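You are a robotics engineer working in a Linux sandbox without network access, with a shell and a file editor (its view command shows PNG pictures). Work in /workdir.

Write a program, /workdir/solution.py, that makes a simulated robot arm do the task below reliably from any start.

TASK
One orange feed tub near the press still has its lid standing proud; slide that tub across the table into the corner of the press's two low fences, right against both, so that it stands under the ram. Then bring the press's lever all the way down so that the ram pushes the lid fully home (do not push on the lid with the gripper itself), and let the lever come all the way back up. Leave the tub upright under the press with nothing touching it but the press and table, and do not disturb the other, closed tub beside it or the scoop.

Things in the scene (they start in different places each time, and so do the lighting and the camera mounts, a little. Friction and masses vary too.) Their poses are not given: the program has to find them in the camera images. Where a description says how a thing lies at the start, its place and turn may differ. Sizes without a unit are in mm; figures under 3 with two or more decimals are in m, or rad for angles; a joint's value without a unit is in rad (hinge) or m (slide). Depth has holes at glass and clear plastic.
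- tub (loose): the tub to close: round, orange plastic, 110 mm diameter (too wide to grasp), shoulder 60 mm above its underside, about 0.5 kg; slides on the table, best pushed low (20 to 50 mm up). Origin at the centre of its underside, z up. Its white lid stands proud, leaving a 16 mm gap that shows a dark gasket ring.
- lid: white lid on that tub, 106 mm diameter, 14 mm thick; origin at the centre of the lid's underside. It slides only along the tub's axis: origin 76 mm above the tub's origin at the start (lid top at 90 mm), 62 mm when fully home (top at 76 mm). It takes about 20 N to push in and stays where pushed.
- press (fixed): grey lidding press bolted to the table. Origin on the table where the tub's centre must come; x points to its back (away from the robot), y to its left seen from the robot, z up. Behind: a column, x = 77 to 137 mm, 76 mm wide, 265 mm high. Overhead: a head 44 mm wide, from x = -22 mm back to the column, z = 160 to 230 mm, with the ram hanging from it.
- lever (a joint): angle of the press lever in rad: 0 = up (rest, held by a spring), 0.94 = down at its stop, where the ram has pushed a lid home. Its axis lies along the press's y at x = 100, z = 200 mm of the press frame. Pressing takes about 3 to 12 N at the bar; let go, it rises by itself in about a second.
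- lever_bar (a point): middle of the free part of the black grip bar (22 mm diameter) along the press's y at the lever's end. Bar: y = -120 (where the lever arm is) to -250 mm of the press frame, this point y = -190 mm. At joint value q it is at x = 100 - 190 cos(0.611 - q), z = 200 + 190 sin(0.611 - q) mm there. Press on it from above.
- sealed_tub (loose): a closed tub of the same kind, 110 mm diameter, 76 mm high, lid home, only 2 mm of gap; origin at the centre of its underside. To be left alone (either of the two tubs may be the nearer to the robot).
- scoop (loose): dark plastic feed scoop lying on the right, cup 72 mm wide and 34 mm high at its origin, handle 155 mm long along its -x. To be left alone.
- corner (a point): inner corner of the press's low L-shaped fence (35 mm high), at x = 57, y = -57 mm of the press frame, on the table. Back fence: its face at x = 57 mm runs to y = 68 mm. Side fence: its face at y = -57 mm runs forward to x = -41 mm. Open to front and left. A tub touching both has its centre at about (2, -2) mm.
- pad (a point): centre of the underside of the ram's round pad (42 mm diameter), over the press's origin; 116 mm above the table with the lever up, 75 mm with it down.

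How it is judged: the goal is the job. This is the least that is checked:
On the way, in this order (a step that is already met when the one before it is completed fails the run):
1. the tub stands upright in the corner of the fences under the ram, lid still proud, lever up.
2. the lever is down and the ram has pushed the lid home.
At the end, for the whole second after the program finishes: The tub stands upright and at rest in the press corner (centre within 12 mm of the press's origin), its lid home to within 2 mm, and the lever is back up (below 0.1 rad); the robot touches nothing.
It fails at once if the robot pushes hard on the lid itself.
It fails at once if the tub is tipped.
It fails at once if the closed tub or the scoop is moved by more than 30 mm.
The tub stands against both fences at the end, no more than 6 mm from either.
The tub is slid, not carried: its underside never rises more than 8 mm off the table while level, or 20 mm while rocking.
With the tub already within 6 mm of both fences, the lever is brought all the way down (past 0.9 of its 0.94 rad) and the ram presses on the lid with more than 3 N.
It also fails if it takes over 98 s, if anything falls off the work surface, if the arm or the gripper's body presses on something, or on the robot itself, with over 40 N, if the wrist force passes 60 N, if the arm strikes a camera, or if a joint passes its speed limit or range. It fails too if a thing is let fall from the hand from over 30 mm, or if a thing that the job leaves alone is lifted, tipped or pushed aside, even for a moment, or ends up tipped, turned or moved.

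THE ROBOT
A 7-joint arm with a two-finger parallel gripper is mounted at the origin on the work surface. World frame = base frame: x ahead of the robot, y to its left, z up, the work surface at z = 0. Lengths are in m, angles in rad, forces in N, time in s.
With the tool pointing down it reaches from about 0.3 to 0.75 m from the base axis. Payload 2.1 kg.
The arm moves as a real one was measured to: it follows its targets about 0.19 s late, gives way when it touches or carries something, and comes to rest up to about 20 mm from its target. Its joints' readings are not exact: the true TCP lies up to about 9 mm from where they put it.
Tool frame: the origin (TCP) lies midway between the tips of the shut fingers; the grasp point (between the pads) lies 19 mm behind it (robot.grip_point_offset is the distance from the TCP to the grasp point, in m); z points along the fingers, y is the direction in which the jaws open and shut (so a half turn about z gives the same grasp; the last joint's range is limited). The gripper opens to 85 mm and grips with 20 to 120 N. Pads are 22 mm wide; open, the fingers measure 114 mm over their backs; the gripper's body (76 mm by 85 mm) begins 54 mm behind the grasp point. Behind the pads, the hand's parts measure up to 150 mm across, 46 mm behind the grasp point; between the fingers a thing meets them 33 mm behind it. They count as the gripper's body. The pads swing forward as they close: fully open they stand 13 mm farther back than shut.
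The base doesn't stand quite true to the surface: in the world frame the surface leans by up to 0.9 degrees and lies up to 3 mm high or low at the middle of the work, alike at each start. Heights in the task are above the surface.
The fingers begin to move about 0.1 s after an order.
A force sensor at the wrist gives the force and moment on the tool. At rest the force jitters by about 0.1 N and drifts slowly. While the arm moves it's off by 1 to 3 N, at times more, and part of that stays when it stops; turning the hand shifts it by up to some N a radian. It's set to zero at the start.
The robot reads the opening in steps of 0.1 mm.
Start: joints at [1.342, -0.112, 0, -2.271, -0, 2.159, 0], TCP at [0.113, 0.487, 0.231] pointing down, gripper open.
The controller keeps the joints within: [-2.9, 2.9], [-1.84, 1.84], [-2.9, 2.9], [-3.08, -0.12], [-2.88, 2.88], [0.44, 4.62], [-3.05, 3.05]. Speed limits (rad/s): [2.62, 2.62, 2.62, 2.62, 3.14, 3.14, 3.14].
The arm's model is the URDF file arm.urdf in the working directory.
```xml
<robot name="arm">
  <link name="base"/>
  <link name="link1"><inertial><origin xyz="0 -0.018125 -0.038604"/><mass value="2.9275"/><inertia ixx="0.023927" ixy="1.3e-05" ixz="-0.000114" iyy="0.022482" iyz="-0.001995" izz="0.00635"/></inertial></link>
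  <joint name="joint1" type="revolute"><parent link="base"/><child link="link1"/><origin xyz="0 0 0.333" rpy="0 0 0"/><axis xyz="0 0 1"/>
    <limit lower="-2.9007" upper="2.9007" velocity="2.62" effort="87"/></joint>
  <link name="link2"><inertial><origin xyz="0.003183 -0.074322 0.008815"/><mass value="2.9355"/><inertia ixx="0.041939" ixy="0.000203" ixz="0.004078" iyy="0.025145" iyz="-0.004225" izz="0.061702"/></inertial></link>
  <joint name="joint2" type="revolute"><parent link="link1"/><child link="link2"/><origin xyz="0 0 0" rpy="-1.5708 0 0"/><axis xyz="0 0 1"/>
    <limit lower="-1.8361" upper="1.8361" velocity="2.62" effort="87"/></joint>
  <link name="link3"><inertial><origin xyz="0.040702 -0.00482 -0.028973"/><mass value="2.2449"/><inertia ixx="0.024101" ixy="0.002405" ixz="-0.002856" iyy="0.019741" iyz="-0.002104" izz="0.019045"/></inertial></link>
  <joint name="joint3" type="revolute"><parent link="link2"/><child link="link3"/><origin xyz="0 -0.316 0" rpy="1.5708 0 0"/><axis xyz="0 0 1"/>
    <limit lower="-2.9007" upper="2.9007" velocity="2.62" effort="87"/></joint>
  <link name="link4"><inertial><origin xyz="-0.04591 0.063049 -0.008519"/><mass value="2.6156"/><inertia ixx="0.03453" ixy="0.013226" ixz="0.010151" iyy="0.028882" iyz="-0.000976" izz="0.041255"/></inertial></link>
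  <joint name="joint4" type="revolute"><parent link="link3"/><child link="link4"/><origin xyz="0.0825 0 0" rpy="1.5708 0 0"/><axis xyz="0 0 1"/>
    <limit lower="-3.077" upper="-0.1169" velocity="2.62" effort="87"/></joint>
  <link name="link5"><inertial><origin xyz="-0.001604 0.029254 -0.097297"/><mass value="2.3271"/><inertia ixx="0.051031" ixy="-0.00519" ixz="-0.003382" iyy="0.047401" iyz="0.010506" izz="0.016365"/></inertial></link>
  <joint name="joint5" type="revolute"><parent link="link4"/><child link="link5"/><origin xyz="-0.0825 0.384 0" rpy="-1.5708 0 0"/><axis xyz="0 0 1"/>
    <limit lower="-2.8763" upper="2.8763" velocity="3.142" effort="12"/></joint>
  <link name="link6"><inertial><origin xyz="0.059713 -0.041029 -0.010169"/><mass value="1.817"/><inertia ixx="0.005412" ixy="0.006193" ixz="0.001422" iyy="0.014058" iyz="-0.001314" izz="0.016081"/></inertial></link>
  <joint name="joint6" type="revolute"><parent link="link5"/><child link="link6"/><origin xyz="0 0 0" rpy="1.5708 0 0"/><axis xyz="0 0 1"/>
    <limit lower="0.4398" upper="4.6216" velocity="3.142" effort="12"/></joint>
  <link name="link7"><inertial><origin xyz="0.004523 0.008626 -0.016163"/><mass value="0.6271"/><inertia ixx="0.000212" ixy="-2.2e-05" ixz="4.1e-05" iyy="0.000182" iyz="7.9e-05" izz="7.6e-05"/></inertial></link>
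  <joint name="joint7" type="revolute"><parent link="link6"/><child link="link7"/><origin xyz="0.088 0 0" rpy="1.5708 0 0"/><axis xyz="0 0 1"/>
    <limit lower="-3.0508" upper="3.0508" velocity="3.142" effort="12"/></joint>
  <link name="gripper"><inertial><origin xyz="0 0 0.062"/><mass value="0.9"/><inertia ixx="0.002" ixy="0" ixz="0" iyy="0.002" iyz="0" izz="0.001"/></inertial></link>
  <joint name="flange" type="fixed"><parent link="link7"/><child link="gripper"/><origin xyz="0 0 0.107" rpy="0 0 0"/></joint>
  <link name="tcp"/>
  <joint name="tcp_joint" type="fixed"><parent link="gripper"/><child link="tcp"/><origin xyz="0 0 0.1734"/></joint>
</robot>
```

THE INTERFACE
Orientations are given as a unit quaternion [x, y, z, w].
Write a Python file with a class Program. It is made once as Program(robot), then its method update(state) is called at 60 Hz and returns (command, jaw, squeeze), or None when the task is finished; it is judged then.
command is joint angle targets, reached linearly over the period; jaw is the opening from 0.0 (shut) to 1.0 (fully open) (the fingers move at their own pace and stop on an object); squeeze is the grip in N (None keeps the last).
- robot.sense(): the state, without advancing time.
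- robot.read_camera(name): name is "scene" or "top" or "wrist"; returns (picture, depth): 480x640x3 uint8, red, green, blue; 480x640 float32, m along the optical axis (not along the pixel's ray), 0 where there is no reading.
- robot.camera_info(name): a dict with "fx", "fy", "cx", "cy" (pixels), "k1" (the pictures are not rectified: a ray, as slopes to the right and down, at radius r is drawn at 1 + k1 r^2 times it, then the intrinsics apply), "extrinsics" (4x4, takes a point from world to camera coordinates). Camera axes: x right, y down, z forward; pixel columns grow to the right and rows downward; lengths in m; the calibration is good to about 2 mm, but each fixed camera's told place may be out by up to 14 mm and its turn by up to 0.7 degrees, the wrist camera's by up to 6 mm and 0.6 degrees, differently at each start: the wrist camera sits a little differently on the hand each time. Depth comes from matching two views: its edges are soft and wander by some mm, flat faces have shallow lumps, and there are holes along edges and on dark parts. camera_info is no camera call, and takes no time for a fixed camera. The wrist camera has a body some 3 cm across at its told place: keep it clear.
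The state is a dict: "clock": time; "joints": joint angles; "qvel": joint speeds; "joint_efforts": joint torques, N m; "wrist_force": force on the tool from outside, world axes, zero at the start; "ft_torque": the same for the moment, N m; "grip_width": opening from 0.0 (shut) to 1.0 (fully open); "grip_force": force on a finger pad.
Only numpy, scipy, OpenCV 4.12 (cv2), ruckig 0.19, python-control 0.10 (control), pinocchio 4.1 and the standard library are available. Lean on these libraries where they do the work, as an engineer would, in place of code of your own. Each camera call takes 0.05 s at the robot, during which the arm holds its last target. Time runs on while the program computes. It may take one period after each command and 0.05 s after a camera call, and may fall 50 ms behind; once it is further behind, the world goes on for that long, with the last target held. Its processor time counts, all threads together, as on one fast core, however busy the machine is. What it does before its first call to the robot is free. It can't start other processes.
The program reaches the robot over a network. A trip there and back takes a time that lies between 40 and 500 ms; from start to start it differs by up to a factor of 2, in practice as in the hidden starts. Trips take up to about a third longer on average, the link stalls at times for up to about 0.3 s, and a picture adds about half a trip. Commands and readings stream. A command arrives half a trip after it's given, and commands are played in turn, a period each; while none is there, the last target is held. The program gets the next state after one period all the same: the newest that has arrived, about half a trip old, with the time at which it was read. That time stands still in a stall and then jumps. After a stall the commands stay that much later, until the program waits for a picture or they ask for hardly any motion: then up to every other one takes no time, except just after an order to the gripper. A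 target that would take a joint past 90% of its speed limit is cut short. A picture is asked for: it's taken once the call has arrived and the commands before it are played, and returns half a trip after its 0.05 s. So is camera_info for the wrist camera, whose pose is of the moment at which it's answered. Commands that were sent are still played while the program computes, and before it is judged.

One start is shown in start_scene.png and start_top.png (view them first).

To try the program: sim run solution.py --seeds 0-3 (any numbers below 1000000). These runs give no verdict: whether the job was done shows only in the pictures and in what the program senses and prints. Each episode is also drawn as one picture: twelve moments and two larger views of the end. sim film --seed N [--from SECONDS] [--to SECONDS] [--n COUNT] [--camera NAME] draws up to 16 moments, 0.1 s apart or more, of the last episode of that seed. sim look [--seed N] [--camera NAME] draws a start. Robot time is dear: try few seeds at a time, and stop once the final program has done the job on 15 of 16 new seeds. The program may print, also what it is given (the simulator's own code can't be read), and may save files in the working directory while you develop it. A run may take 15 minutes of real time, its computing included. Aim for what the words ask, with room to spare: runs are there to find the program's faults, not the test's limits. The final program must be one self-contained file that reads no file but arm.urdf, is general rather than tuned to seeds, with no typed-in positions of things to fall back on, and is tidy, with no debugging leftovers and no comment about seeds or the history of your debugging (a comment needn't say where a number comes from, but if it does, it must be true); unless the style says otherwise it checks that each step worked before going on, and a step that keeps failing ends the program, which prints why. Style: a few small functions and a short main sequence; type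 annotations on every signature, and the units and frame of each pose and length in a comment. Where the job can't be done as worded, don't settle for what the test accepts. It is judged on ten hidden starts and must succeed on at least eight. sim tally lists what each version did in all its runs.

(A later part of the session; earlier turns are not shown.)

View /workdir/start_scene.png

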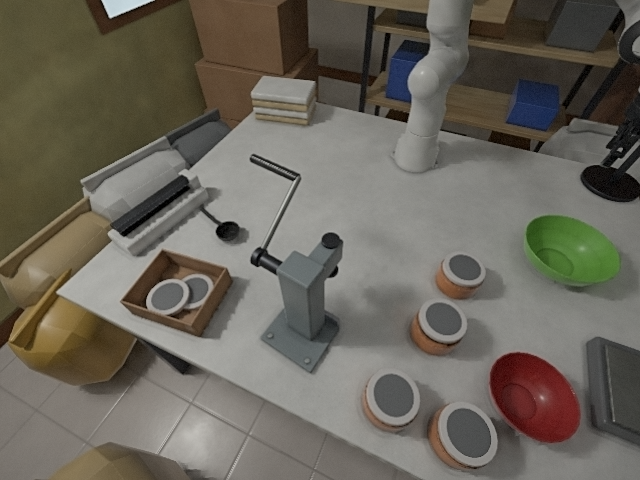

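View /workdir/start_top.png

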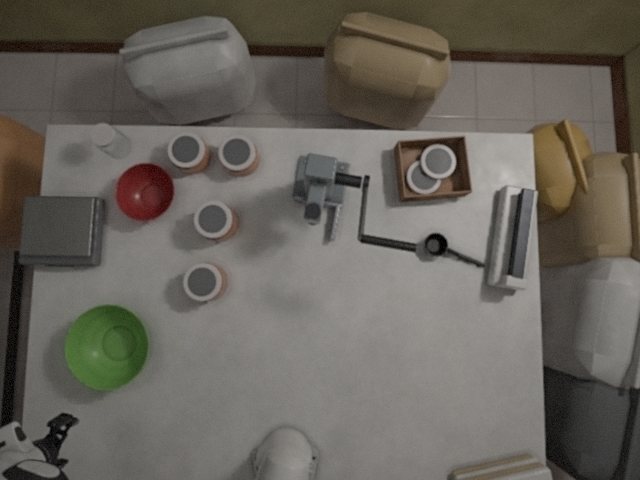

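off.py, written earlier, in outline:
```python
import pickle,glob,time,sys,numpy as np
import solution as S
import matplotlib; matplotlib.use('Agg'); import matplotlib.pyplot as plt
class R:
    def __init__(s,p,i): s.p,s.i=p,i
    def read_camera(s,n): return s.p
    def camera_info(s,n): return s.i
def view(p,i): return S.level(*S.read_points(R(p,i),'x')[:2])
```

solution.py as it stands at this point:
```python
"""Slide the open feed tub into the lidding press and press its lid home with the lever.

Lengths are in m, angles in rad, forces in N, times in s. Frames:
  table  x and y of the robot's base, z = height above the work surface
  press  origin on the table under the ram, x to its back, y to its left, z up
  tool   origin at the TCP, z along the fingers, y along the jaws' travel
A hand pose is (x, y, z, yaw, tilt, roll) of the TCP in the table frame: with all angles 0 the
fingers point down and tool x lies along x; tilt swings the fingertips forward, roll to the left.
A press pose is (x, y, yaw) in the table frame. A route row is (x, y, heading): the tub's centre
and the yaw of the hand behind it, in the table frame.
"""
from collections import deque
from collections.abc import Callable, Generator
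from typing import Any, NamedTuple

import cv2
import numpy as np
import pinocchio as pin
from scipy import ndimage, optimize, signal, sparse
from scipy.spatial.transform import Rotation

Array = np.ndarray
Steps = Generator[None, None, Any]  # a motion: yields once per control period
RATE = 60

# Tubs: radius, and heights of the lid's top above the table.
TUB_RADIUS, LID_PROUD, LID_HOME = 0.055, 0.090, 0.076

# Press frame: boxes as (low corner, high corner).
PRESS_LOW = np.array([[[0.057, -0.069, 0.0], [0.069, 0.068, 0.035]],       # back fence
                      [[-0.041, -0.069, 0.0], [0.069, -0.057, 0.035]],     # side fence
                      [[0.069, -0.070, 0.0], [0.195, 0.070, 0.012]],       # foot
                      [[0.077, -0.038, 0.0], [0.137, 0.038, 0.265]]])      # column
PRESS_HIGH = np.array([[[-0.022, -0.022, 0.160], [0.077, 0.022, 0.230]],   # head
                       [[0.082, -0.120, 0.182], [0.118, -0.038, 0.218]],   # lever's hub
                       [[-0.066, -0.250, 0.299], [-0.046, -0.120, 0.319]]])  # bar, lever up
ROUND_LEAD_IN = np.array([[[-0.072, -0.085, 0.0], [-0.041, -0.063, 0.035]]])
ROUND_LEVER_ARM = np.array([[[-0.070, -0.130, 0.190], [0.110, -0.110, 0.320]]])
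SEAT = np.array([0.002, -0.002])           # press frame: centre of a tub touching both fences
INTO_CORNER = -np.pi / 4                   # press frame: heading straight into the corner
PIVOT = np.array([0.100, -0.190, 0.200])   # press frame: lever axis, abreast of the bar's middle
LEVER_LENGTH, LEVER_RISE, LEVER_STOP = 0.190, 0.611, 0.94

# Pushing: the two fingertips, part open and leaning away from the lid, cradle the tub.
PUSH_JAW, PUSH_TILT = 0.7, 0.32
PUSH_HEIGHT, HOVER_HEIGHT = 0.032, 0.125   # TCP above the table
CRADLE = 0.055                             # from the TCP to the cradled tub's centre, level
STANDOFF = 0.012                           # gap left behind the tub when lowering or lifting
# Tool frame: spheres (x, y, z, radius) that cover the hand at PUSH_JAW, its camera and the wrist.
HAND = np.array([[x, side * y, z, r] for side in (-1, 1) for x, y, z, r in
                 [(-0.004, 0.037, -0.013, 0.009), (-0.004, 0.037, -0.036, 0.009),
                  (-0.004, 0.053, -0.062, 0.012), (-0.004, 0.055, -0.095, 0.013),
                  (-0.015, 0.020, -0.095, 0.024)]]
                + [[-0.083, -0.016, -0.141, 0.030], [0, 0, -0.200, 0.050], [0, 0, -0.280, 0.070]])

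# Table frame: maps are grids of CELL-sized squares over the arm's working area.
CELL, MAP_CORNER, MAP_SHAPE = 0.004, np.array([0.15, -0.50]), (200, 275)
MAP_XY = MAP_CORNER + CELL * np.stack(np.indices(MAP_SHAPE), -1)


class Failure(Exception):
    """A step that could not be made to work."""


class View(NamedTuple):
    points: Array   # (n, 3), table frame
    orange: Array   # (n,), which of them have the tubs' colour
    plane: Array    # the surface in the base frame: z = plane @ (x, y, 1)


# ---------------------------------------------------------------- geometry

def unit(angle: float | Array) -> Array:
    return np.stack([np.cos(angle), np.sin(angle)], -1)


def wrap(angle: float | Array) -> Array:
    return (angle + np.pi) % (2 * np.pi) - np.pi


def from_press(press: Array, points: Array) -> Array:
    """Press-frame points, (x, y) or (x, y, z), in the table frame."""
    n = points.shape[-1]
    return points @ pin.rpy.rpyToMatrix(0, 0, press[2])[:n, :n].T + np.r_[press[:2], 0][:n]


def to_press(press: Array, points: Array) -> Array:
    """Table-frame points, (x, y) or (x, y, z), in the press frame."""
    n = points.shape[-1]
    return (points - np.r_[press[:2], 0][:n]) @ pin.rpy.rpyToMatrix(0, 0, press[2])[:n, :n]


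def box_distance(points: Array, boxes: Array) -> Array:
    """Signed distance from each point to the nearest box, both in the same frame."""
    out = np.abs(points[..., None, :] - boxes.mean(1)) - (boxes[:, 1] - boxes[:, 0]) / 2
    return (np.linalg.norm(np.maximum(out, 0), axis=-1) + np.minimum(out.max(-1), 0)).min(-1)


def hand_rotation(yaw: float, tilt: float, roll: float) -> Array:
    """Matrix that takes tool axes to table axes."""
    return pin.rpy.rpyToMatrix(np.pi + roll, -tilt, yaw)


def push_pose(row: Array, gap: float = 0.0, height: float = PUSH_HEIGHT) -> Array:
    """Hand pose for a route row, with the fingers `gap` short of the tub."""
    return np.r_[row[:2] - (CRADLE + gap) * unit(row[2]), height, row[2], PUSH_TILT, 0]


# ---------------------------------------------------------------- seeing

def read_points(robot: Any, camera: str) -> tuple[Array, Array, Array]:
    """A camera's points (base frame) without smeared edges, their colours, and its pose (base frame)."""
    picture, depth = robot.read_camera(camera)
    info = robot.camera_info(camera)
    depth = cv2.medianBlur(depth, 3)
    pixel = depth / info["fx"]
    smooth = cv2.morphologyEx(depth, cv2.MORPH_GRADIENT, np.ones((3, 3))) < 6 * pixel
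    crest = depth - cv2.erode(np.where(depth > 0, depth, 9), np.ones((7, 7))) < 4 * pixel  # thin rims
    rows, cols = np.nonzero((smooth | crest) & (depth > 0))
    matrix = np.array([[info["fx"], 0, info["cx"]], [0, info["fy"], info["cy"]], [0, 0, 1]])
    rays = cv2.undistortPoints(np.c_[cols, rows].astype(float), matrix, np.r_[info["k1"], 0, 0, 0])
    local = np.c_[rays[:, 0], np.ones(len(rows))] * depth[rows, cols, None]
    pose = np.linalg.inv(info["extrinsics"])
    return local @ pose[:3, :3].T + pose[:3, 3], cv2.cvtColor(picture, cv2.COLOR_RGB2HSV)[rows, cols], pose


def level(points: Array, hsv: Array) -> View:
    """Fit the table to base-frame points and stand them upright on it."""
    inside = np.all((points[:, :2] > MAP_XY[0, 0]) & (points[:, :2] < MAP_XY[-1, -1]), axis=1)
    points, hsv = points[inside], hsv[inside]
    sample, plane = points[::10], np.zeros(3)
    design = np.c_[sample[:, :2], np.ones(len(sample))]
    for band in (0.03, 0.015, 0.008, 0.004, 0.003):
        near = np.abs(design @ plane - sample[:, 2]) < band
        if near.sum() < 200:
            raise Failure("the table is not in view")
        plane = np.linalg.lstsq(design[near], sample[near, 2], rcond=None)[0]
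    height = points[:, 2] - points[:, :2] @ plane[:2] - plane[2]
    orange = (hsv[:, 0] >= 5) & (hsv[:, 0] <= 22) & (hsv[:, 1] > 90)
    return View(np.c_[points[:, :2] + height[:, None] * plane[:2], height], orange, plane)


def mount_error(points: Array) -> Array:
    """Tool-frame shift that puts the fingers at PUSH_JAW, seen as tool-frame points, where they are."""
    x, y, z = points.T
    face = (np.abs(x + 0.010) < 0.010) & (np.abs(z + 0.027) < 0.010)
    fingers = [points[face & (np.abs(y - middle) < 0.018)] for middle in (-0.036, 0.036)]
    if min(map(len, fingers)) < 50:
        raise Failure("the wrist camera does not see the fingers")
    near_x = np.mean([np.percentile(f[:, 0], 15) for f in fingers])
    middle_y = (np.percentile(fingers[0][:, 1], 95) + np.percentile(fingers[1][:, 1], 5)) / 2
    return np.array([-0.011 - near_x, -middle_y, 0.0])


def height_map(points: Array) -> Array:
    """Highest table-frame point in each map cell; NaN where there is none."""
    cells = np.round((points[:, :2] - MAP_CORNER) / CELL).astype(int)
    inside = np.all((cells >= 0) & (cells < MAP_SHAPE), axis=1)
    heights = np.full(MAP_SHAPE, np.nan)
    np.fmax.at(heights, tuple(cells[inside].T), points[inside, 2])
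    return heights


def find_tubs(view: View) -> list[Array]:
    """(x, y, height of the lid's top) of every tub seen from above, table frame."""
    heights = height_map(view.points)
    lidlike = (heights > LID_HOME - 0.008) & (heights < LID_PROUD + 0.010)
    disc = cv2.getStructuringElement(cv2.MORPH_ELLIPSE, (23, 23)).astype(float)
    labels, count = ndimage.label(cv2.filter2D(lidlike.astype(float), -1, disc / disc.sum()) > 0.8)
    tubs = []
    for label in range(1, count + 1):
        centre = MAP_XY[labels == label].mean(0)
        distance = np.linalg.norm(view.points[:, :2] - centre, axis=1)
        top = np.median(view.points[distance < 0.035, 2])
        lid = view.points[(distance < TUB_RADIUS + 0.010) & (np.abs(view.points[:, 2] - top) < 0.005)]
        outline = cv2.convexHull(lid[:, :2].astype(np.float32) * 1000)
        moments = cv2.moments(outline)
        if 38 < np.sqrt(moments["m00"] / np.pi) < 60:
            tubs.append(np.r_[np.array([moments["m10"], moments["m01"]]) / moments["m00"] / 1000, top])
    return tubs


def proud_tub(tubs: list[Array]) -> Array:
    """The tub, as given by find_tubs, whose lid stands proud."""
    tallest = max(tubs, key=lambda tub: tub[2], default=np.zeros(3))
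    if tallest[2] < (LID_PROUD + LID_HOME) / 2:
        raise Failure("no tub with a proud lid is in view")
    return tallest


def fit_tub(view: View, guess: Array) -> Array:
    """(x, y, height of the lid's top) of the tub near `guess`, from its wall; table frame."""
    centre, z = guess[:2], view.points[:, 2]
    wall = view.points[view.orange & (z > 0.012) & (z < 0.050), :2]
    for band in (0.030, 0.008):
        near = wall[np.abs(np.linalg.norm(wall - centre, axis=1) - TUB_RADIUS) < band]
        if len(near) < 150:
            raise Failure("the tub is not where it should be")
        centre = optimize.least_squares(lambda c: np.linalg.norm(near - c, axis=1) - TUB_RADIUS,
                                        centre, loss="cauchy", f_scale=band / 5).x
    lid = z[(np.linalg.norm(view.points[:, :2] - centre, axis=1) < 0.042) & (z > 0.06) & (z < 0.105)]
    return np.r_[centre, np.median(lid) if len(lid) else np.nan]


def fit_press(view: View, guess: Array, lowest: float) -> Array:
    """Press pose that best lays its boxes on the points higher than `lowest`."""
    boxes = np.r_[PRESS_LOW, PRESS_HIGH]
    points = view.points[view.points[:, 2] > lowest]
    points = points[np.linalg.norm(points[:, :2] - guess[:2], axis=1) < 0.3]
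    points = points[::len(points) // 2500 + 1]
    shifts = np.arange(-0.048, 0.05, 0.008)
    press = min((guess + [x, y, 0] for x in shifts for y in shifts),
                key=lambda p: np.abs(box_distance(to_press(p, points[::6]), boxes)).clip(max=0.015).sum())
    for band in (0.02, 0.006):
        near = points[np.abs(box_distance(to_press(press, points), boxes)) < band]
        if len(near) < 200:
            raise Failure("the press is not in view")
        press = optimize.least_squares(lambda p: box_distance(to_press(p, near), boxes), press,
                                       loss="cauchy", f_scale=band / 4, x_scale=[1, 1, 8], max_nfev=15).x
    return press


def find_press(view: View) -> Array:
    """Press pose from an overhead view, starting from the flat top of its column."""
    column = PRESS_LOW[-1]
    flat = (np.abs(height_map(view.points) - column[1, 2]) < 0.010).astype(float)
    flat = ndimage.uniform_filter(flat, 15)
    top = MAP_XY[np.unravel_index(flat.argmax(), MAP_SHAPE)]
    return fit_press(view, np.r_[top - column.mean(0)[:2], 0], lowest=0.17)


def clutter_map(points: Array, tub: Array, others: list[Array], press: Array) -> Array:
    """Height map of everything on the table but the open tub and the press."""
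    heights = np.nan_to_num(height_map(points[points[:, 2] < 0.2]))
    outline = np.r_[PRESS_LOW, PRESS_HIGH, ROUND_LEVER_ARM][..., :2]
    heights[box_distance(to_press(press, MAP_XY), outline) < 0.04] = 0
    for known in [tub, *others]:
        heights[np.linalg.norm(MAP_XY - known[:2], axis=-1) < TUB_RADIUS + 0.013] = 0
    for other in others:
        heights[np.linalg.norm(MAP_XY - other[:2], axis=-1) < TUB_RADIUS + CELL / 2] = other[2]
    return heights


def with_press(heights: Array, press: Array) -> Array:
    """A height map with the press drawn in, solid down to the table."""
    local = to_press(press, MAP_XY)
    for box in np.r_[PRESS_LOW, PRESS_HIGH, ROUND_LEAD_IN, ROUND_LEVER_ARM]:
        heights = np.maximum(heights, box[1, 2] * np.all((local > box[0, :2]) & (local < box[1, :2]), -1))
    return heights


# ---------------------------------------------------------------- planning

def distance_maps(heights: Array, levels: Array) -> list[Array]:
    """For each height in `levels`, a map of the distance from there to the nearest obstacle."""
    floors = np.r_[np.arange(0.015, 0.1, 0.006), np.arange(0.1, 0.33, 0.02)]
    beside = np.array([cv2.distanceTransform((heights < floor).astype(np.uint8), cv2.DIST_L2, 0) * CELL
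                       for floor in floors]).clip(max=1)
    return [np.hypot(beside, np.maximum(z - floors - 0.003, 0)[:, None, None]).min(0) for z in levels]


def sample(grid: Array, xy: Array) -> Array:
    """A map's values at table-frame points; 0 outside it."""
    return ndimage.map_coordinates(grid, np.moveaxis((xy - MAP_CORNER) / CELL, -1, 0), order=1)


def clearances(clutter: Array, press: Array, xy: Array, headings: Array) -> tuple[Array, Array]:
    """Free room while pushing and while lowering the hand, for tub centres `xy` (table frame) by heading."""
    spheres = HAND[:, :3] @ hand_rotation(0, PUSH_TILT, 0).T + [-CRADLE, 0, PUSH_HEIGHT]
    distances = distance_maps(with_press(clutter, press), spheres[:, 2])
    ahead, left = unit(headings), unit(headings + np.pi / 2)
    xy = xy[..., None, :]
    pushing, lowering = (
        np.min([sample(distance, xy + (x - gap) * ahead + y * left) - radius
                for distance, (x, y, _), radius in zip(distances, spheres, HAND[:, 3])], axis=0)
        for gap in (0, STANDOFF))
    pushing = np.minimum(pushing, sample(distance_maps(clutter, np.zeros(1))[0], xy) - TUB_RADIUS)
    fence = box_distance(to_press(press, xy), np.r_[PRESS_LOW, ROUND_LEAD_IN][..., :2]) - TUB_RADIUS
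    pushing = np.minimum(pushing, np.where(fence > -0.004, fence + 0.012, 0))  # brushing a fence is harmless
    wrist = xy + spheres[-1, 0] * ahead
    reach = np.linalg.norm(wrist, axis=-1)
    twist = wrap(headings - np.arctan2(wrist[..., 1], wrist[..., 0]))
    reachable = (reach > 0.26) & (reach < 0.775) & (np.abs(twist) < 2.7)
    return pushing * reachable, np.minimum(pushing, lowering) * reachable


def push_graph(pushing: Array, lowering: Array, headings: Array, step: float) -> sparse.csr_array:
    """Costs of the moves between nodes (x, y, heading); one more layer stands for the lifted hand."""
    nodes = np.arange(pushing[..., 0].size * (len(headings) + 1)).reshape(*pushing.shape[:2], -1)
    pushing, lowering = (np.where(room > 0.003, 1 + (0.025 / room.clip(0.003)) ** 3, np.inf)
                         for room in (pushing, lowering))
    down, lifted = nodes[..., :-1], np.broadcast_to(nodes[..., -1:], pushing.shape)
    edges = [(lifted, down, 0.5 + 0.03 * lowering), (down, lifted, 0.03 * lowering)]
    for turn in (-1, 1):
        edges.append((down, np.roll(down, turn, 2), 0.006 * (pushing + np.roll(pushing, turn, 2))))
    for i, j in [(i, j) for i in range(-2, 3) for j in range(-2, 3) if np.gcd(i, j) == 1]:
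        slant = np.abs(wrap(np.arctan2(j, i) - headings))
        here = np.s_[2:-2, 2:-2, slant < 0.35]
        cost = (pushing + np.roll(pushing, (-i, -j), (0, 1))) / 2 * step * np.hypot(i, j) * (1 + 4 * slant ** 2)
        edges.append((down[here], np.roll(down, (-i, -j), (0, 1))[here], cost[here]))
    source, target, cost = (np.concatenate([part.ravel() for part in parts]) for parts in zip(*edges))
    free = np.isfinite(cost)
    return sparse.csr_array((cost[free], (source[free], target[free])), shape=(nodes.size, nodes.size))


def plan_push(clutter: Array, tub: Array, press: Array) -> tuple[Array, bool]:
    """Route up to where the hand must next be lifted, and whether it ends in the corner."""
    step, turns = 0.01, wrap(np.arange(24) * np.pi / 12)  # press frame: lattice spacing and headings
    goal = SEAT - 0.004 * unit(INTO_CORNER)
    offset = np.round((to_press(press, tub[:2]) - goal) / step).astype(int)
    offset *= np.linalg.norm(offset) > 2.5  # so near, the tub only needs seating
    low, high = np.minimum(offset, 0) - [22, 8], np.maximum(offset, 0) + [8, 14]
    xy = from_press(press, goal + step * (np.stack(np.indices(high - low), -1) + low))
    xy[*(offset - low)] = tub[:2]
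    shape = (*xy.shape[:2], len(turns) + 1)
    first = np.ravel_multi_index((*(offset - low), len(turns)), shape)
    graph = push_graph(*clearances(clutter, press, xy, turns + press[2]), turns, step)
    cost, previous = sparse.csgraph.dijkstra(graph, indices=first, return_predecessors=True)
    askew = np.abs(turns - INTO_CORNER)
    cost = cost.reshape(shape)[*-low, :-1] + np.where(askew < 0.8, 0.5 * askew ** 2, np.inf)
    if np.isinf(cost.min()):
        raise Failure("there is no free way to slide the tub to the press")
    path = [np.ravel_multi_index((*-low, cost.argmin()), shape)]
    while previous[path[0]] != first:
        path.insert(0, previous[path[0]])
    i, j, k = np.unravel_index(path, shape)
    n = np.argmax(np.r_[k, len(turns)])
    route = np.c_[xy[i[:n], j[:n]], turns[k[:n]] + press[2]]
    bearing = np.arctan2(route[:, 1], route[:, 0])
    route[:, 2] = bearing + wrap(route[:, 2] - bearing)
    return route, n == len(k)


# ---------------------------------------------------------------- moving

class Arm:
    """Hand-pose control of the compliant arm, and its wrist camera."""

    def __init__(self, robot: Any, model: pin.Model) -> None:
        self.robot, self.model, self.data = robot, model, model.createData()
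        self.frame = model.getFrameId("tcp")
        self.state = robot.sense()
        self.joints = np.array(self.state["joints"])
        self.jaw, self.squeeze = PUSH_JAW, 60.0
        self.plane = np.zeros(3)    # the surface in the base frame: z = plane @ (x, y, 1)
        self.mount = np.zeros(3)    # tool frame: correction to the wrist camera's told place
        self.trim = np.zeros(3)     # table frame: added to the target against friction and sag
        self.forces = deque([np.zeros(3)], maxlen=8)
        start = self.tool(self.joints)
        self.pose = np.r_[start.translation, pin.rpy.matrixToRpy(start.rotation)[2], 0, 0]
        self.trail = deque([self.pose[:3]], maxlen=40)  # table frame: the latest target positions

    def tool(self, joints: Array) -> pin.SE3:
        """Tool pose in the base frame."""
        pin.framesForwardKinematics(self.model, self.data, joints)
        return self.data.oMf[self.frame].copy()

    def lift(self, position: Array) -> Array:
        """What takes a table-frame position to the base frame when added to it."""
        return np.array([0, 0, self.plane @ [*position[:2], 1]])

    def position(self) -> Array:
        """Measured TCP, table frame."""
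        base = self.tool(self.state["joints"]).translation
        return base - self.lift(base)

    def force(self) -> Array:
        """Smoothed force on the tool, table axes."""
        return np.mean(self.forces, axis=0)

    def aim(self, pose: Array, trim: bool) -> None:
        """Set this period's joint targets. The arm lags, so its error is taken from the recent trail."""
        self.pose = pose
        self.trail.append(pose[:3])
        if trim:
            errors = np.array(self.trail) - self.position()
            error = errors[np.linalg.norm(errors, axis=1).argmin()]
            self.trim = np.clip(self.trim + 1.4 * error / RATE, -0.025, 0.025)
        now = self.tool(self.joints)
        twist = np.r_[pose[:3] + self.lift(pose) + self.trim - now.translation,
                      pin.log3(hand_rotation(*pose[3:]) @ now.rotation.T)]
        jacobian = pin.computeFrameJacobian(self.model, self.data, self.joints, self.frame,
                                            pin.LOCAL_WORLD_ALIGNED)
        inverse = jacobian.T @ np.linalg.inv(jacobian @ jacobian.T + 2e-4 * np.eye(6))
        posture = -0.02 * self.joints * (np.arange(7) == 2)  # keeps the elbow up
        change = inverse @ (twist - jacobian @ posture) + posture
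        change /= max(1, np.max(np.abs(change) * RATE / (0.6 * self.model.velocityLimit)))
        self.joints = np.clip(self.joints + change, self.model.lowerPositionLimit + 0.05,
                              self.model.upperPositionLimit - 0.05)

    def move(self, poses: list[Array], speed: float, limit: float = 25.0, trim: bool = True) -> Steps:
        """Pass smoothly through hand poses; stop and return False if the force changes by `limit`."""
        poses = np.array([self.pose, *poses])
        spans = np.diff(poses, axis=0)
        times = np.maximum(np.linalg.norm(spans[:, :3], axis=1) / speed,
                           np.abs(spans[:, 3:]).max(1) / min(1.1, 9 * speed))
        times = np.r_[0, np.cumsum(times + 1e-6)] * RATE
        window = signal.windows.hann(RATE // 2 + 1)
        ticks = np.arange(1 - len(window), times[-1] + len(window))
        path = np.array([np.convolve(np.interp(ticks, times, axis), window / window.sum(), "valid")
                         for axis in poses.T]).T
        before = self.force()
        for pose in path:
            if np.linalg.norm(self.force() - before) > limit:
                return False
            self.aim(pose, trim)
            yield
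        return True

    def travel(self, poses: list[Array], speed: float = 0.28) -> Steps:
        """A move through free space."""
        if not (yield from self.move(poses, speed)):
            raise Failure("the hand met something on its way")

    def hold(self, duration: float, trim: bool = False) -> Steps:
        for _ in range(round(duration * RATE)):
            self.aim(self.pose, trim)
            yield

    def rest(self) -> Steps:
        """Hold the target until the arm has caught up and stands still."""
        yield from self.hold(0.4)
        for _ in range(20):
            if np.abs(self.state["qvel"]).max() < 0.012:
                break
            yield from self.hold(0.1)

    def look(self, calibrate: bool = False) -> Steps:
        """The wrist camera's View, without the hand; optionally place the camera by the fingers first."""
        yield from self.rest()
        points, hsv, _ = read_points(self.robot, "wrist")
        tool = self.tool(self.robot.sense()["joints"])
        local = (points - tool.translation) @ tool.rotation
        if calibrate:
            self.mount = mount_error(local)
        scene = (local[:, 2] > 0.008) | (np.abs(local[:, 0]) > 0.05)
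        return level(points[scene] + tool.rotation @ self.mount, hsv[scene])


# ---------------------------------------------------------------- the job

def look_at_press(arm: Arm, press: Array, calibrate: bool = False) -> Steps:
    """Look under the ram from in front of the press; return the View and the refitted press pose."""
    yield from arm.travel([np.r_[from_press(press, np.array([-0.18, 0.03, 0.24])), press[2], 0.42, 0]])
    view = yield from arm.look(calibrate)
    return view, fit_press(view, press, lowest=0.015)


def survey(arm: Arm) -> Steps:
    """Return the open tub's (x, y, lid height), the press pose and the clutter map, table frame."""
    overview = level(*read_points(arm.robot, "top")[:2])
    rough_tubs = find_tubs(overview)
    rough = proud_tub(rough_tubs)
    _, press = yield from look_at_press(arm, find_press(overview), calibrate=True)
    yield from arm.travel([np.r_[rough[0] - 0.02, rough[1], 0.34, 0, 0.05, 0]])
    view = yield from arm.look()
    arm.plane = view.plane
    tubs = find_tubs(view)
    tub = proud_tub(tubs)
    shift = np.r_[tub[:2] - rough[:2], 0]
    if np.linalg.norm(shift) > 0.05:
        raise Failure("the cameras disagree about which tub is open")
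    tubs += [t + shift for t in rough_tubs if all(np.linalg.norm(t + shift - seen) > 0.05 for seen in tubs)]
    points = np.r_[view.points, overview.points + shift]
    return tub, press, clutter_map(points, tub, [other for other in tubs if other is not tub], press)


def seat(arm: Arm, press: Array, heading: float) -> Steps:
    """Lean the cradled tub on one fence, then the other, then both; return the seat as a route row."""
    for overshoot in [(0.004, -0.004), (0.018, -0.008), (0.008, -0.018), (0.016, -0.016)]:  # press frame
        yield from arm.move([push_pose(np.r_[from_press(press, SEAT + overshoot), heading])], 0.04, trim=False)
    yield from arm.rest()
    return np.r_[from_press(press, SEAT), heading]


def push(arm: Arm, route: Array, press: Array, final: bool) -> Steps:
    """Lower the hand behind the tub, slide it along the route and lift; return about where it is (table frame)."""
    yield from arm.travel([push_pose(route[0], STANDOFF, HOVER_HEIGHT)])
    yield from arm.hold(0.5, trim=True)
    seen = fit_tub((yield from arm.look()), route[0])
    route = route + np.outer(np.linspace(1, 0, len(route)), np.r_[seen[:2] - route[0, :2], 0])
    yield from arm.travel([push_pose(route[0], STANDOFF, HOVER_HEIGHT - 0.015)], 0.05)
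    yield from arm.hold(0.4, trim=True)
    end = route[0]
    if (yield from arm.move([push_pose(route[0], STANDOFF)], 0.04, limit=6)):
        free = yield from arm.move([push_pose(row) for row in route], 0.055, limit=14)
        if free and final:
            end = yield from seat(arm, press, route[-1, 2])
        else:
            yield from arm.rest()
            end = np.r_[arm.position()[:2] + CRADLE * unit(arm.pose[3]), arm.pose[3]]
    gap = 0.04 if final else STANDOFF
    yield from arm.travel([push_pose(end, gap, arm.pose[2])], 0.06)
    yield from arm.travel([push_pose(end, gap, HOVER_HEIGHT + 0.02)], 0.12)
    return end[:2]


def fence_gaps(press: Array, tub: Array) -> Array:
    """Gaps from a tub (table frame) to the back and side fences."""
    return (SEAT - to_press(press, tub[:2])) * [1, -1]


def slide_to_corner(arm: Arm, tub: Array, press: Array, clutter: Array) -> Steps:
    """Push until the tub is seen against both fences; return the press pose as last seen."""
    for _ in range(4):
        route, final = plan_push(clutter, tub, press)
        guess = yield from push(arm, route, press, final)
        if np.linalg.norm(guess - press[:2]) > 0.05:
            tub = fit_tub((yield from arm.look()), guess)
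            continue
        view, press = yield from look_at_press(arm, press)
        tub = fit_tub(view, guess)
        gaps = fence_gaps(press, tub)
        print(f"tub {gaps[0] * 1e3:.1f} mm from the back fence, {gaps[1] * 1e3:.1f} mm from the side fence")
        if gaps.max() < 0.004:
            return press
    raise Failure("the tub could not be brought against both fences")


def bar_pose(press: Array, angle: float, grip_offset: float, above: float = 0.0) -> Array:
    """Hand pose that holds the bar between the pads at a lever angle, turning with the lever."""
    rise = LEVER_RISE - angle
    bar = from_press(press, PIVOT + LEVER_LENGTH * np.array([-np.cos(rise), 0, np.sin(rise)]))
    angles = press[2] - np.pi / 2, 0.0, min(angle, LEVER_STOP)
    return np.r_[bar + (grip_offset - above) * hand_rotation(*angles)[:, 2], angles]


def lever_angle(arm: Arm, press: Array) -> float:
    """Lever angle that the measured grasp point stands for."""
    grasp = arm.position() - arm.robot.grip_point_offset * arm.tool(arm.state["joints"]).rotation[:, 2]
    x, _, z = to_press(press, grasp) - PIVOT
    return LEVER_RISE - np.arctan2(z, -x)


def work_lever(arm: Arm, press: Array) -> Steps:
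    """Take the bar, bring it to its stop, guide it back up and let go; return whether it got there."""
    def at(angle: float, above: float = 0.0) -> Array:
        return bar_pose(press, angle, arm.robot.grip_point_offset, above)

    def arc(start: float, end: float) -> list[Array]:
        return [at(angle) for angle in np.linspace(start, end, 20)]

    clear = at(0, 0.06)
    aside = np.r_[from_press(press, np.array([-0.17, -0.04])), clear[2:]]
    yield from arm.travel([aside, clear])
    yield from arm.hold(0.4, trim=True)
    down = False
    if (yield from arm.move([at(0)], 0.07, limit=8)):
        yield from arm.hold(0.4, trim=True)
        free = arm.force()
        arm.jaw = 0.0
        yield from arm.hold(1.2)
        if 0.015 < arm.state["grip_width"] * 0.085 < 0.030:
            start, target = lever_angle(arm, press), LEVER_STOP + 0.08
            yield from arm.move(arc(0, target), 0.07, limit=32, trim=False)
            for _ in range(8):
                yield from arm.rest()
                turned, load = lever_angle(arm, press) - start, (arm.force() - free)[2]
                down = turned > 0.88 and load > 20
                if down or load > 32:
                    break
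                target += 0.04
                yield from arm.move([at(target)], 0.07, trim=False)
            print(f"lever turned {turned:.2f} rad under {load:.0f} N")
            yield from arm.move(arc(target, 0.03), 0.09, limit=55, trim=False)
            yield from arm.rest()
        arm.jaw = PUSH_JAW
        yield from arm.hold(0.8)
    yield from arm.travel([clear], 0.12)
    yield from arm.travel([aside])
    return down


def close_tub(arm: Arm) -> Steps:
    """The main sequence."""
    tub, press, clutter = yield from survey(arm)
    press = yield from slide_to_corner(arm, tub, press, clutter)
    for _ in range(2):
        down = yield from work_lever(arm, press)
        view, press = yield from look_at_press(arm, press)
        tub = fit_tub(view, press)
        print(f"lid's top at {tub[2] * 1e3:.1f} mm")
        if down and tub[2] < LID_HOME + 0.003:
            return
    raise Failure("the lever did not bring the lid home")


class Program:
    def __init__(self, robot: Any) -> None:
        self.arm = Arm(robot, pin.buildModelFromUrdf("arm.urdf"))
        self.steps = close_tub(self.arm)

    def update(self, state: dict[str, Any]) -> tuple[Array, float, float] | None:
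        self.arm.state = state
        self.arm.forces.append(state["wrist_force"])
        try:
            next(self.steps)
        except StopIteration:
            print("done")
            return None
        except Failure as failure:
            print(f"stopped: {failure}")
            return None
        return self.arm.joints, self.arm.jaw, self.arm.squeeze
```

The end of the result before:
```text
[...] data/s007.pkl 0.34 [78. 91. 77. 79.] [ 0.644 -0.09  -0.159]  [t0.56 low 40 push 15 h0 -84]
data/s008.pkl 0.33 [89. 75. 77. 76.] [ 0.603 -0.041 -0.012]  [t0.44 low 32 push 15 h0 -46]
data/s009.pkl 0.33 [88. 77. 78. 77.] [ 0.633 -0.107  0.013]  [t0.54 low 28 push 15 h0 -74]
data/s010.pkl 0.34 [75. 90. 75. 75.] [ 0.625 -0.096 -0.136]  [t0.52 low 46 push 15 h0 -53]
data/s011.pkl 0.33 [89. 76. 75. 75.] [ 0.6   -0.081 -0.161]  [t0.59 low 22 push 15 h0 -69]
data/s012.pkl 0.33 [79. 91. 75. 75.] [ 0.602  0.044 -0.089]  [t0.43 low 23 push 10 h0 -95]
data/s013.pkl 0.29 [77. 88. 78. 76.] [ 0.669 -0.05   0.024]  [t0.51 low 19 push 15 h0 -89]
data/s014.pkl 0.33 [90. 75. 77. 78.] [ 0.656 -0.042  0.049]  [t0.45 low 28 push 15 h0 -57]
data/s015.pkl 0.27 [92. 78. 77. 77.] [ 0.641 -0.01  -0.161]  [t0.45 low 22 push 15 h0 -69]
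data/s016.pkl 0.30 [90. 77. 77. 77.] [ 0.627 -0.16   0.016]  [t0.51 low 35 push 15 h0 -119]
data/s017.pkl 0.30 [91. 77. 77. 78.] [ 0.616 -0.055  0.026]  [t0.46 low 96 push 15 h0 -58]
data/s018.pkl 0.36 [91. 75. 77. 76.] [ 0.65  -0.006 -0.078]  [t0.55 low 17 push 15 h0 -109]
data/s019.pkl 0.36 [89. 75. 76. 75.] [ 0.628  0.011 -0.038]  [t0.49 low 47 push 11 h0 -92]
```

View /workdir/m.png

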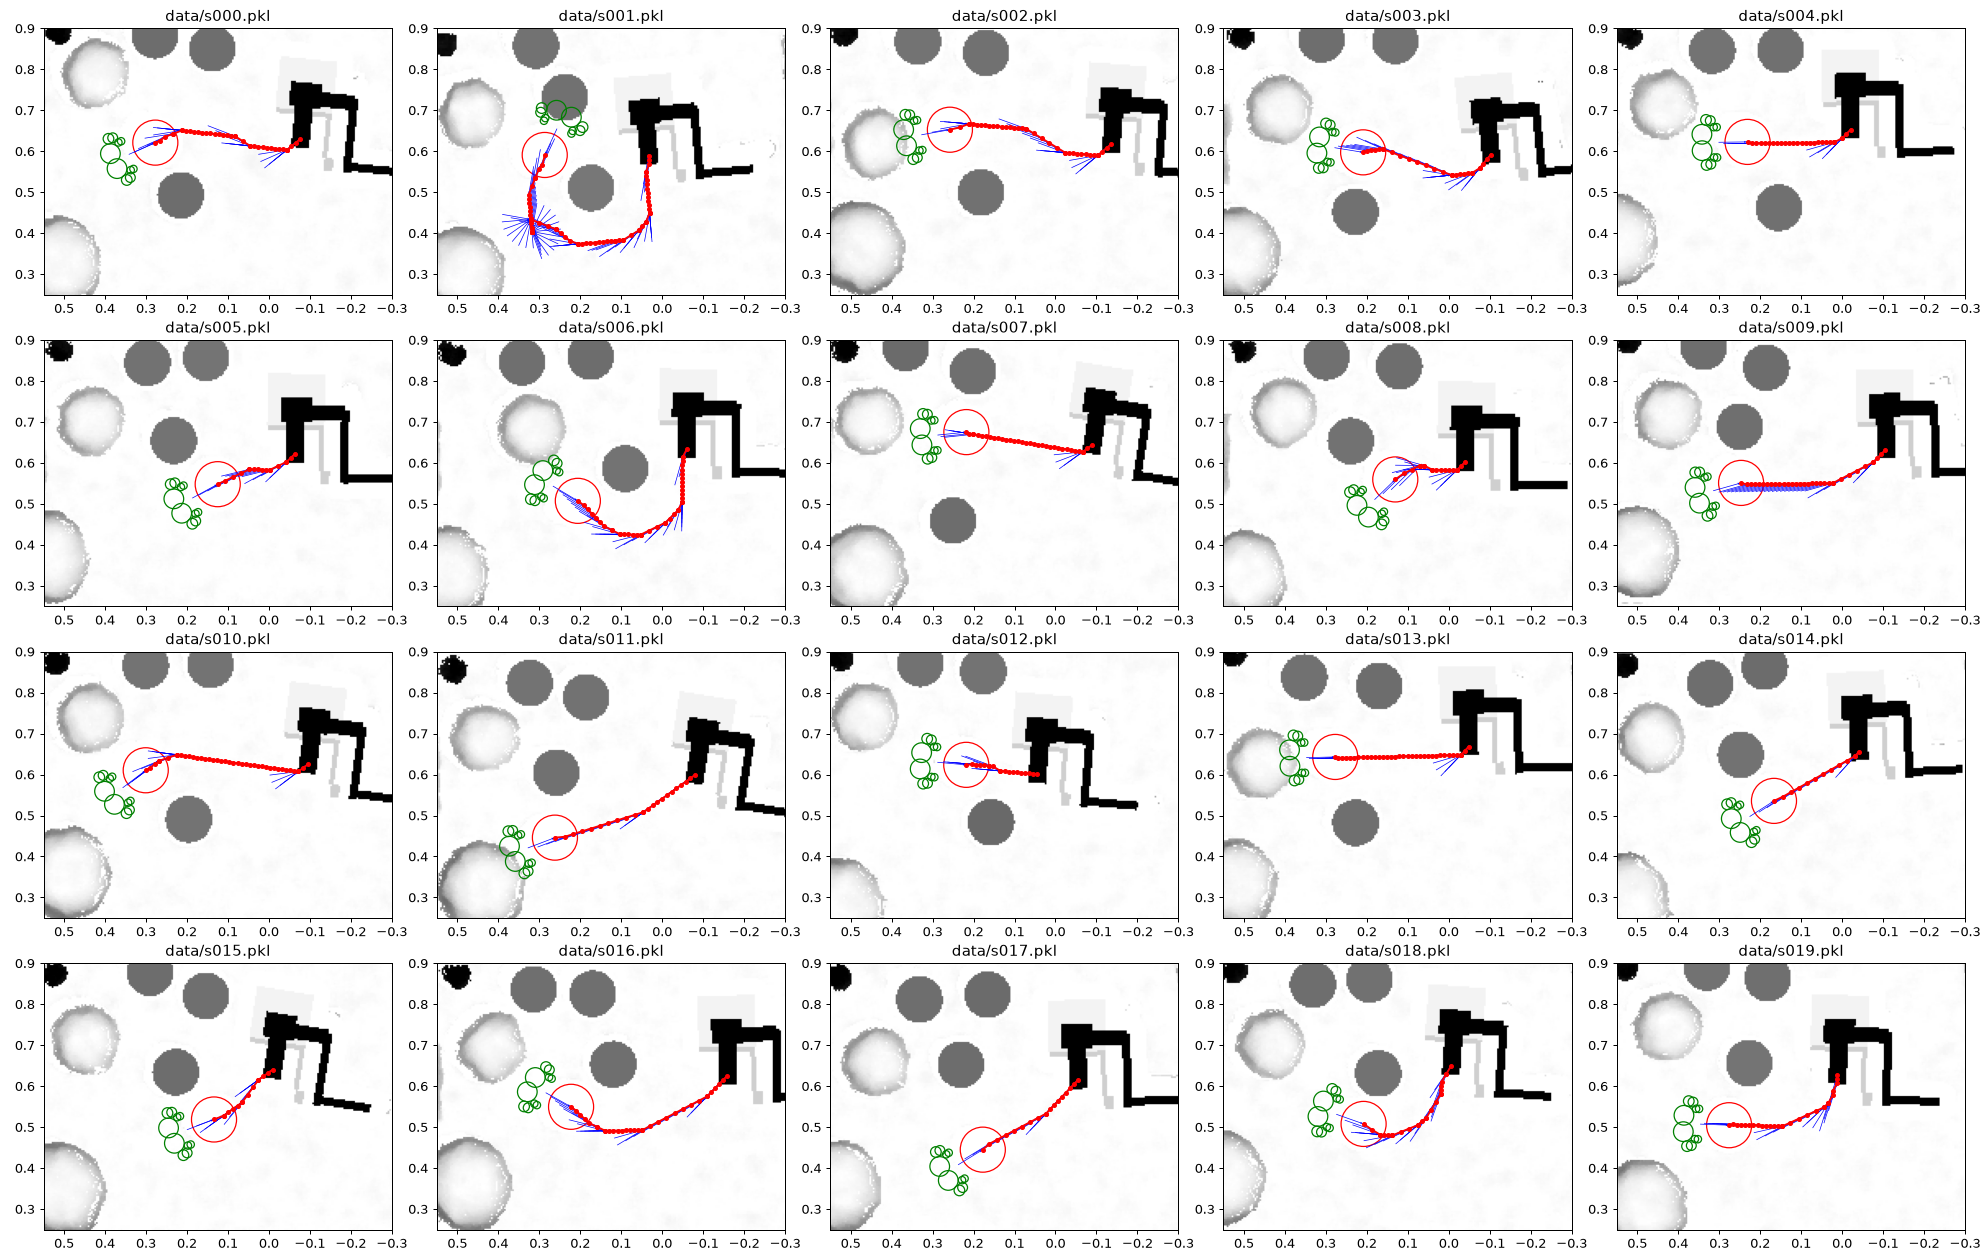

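```bash
cd /workdir; cat > tail.py <<'E'

import pickle as _pk, time as _tm
_L=dict(log=[],pics=[],ev=[])
_A=[None]
def _wrap(name):
    f=globals()[name]
    def g(*a,**k):
        r=f(*a,**k); _L['ev'].append((name,len(_L['log']),[x for x in a if isinstance(x,np.ndarray) and x.size<60000],r)); return r
    globals()[name]=g
for _n in ('fit_tub','fit_press','plan_push','mount_error','find_tubs','clutter_map'): _wrap(_n)
class _R:
    def __init__(s,r): s.r=r; s.grip_point_offset=r.grip_point_offset
    def sense(s): return s.r.sense()
    def read_camera(s,n): s.p=s.r.read_camera(n); return s.p
    def camera_info(s,n):
        i=s.r.camera_info(n); _L['pics'].append((n,len(_L['log']),s.p,i,s.r.sense())); return i
_P=Program
class Program(_P):
    def __init__(s,r): super().__init__(_R(r))
    def update(s,st):
        r=None
        try: r=super().update(st)
        finally:
            a=s.arm; _L['log'].append(dict(st=st,pose=a.pose.copy(),pos=a.position(),trim=a.trim.copy(),q=a.joints.copy()))
            if r is None:
                t=_tm.time_ns(); print('LOG',t); _pk.dump(_L,open(f'/workdir/data/run_{t}.pkl','wb'))
        return r
E
cat > go.sh <<'E'
cat solution.py tail.py > dev.py; sim run dev.py --seeds $1 > log 2>&1; grep -v LOG log
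python3 - <<'P'
import re,os
for s,t in re.findall(r'seed (\d+):(?:(?!seed \d+:).)*?LOG (\d+)',open('log').read(),re.S): os.rename(f'data/run_{t}.pkl',f'data/r{s}.pkl')
P
E
cat > pl.py <<'E'
import sys,pickle,numpy as np,off
from off import plt,S
np.set_printoptions(precision=4,suppress=True,linewidth=200)
L=pickle.load(open(f'data/r{sys.argv[1]}.pkl','rb')); log=L['log']
t=np.array([l['st']['clock'] for l in log]); G=lambda k:np.array([l[k] for l in log])
for n,i,a,r in L['ev']:
    if n=='plan_push': print(n,t[i],r[0][0],r[0][-1],r[1]); pl=a
    elif n!='clutter_map': print(n,t[i],np.array(r))
f=plt.figure(figsize=(22,16)); gs=f.add_gridspec(5,6)
pose,pos=G('pose'),G('pos')
ax=f.add_subplot(gs[0,:4]); ax.plot(t,pose[:,:3],':');ax.set_prop_cycle(None);ax.plot(t,pos);ax.grid()
e=[]
for i in range(len(t)):
    d=pos[i]-pose[max(0,i-40):i+1,:3]; e.append(d[np.linalg.norm(d,axis=1).argmin()])
ax=f.add_subplot(gs[1,:4]); ax.plot(t,np.array(e)*1e3);ax.set_prop_cycle(None);ax.plot(t,G('trim')*1e3,':');ax.set_ylim(-25,25);ax.grid()
ax=f.add_subplot(gs[2,:4]); ax.plot(t,[l['st']['wrist_force'] for l in log]);ax.plot(t,[l['st']['grip_width']*10 for l in log],'k');ax.grid()
ax=f.add_subplot(gs[:3,4:])
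pe=[e for e in L['ev'] if e[0]=='plan_push']
if pe:
    c,tub,press=pe[0][2]; print(off.draw(ax,c,tub,press)); k=pos[:,2]<.06; ax.plot(pos[k,1],pos[k,0],'c')
for i,p in enumerate(L['pics'][1:7]):
    ax=f.add_subplot(gs[3+i//3,i%3*2:i%3*2+2]); ax.imshow(p[2][0]); ax.axis('off')
plt.tight_layout();plt.savefig('m.png',dpi=90)
E
bash go.sh 4; python3 pl.py 4
```

View /workdir/m.png

```text
seed 4: ran (84.7 s, 1.44 s of it while the program computed)
  peaks (forces smoothed over 0.04 s; joint_speed as a share of its limit): {'wrist_N': 32.82, 'joint_speed': 0.61}
  printed:
    tub 8.0 mm from the back fence, 0.6 mm from the side fence
    tub -1.3 mm from the back fence, 1.3 mm from the side fence
    lever turned 0.93 rad under 22 N
    lid's top at 75.5 mm
    done
seed 4 drawn, picture: /workdir/pics/film_22_4.png
1 run
find_tubs 0.0 [[0.46   0.1525 0.0767]
 [0.6253 0.2324 0.0904]
 [0.8471 0.3133 0.0746]
 [0.8475 0.1505 0.0761]]
fit_press 0.0 [ 0.6512 -0.0323  0.0129]
mount_error 5.4417 [0.0026 0.0011 0.    ]
fit_press 5.4417 [ 0.6595 -0.0419 -0.0156]
find_tubs 10.15 [[0.4777 0.136  0.0761]
 [0.6335 0.2119 0.0902]
 [0.8573 0.1374 0.076 ]
 [0.8553 0.2927 0.0746]]
plan_push 10.15 [ 0.6335  0.2119 -1.5864] [ 0.6587 -0.0411 -0.801 ] True
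fit_tub 15.8083 [0.6307 0.2143 0.0899]
fit_press 37.6083 [ 0.6598 -0.0416 -0.0054]
fit_tub 37.6083 [ 0.6538 -0.043   0.0896]
plan_push 37.6083 [ 0.6538 -0.043  -0.7908] [ 0.6538 -0.043  -0.7908] True
fit_tub 42.725 [ 0.6526 -0.0436  0.0897]
fit_press 58.2083 [ 0.6597 -0.0418 -0.0075]
fit_tub 58.2083 [ 0.663  -0.0426  0.0897]
fit_press 82.475 [ 0.6598 -0.0357 -0.0077]
fit_tub 82.475 [ 0.6628 -0.041   0.0755]
 [t0.45 low 16 push 15 h0 -91]
```

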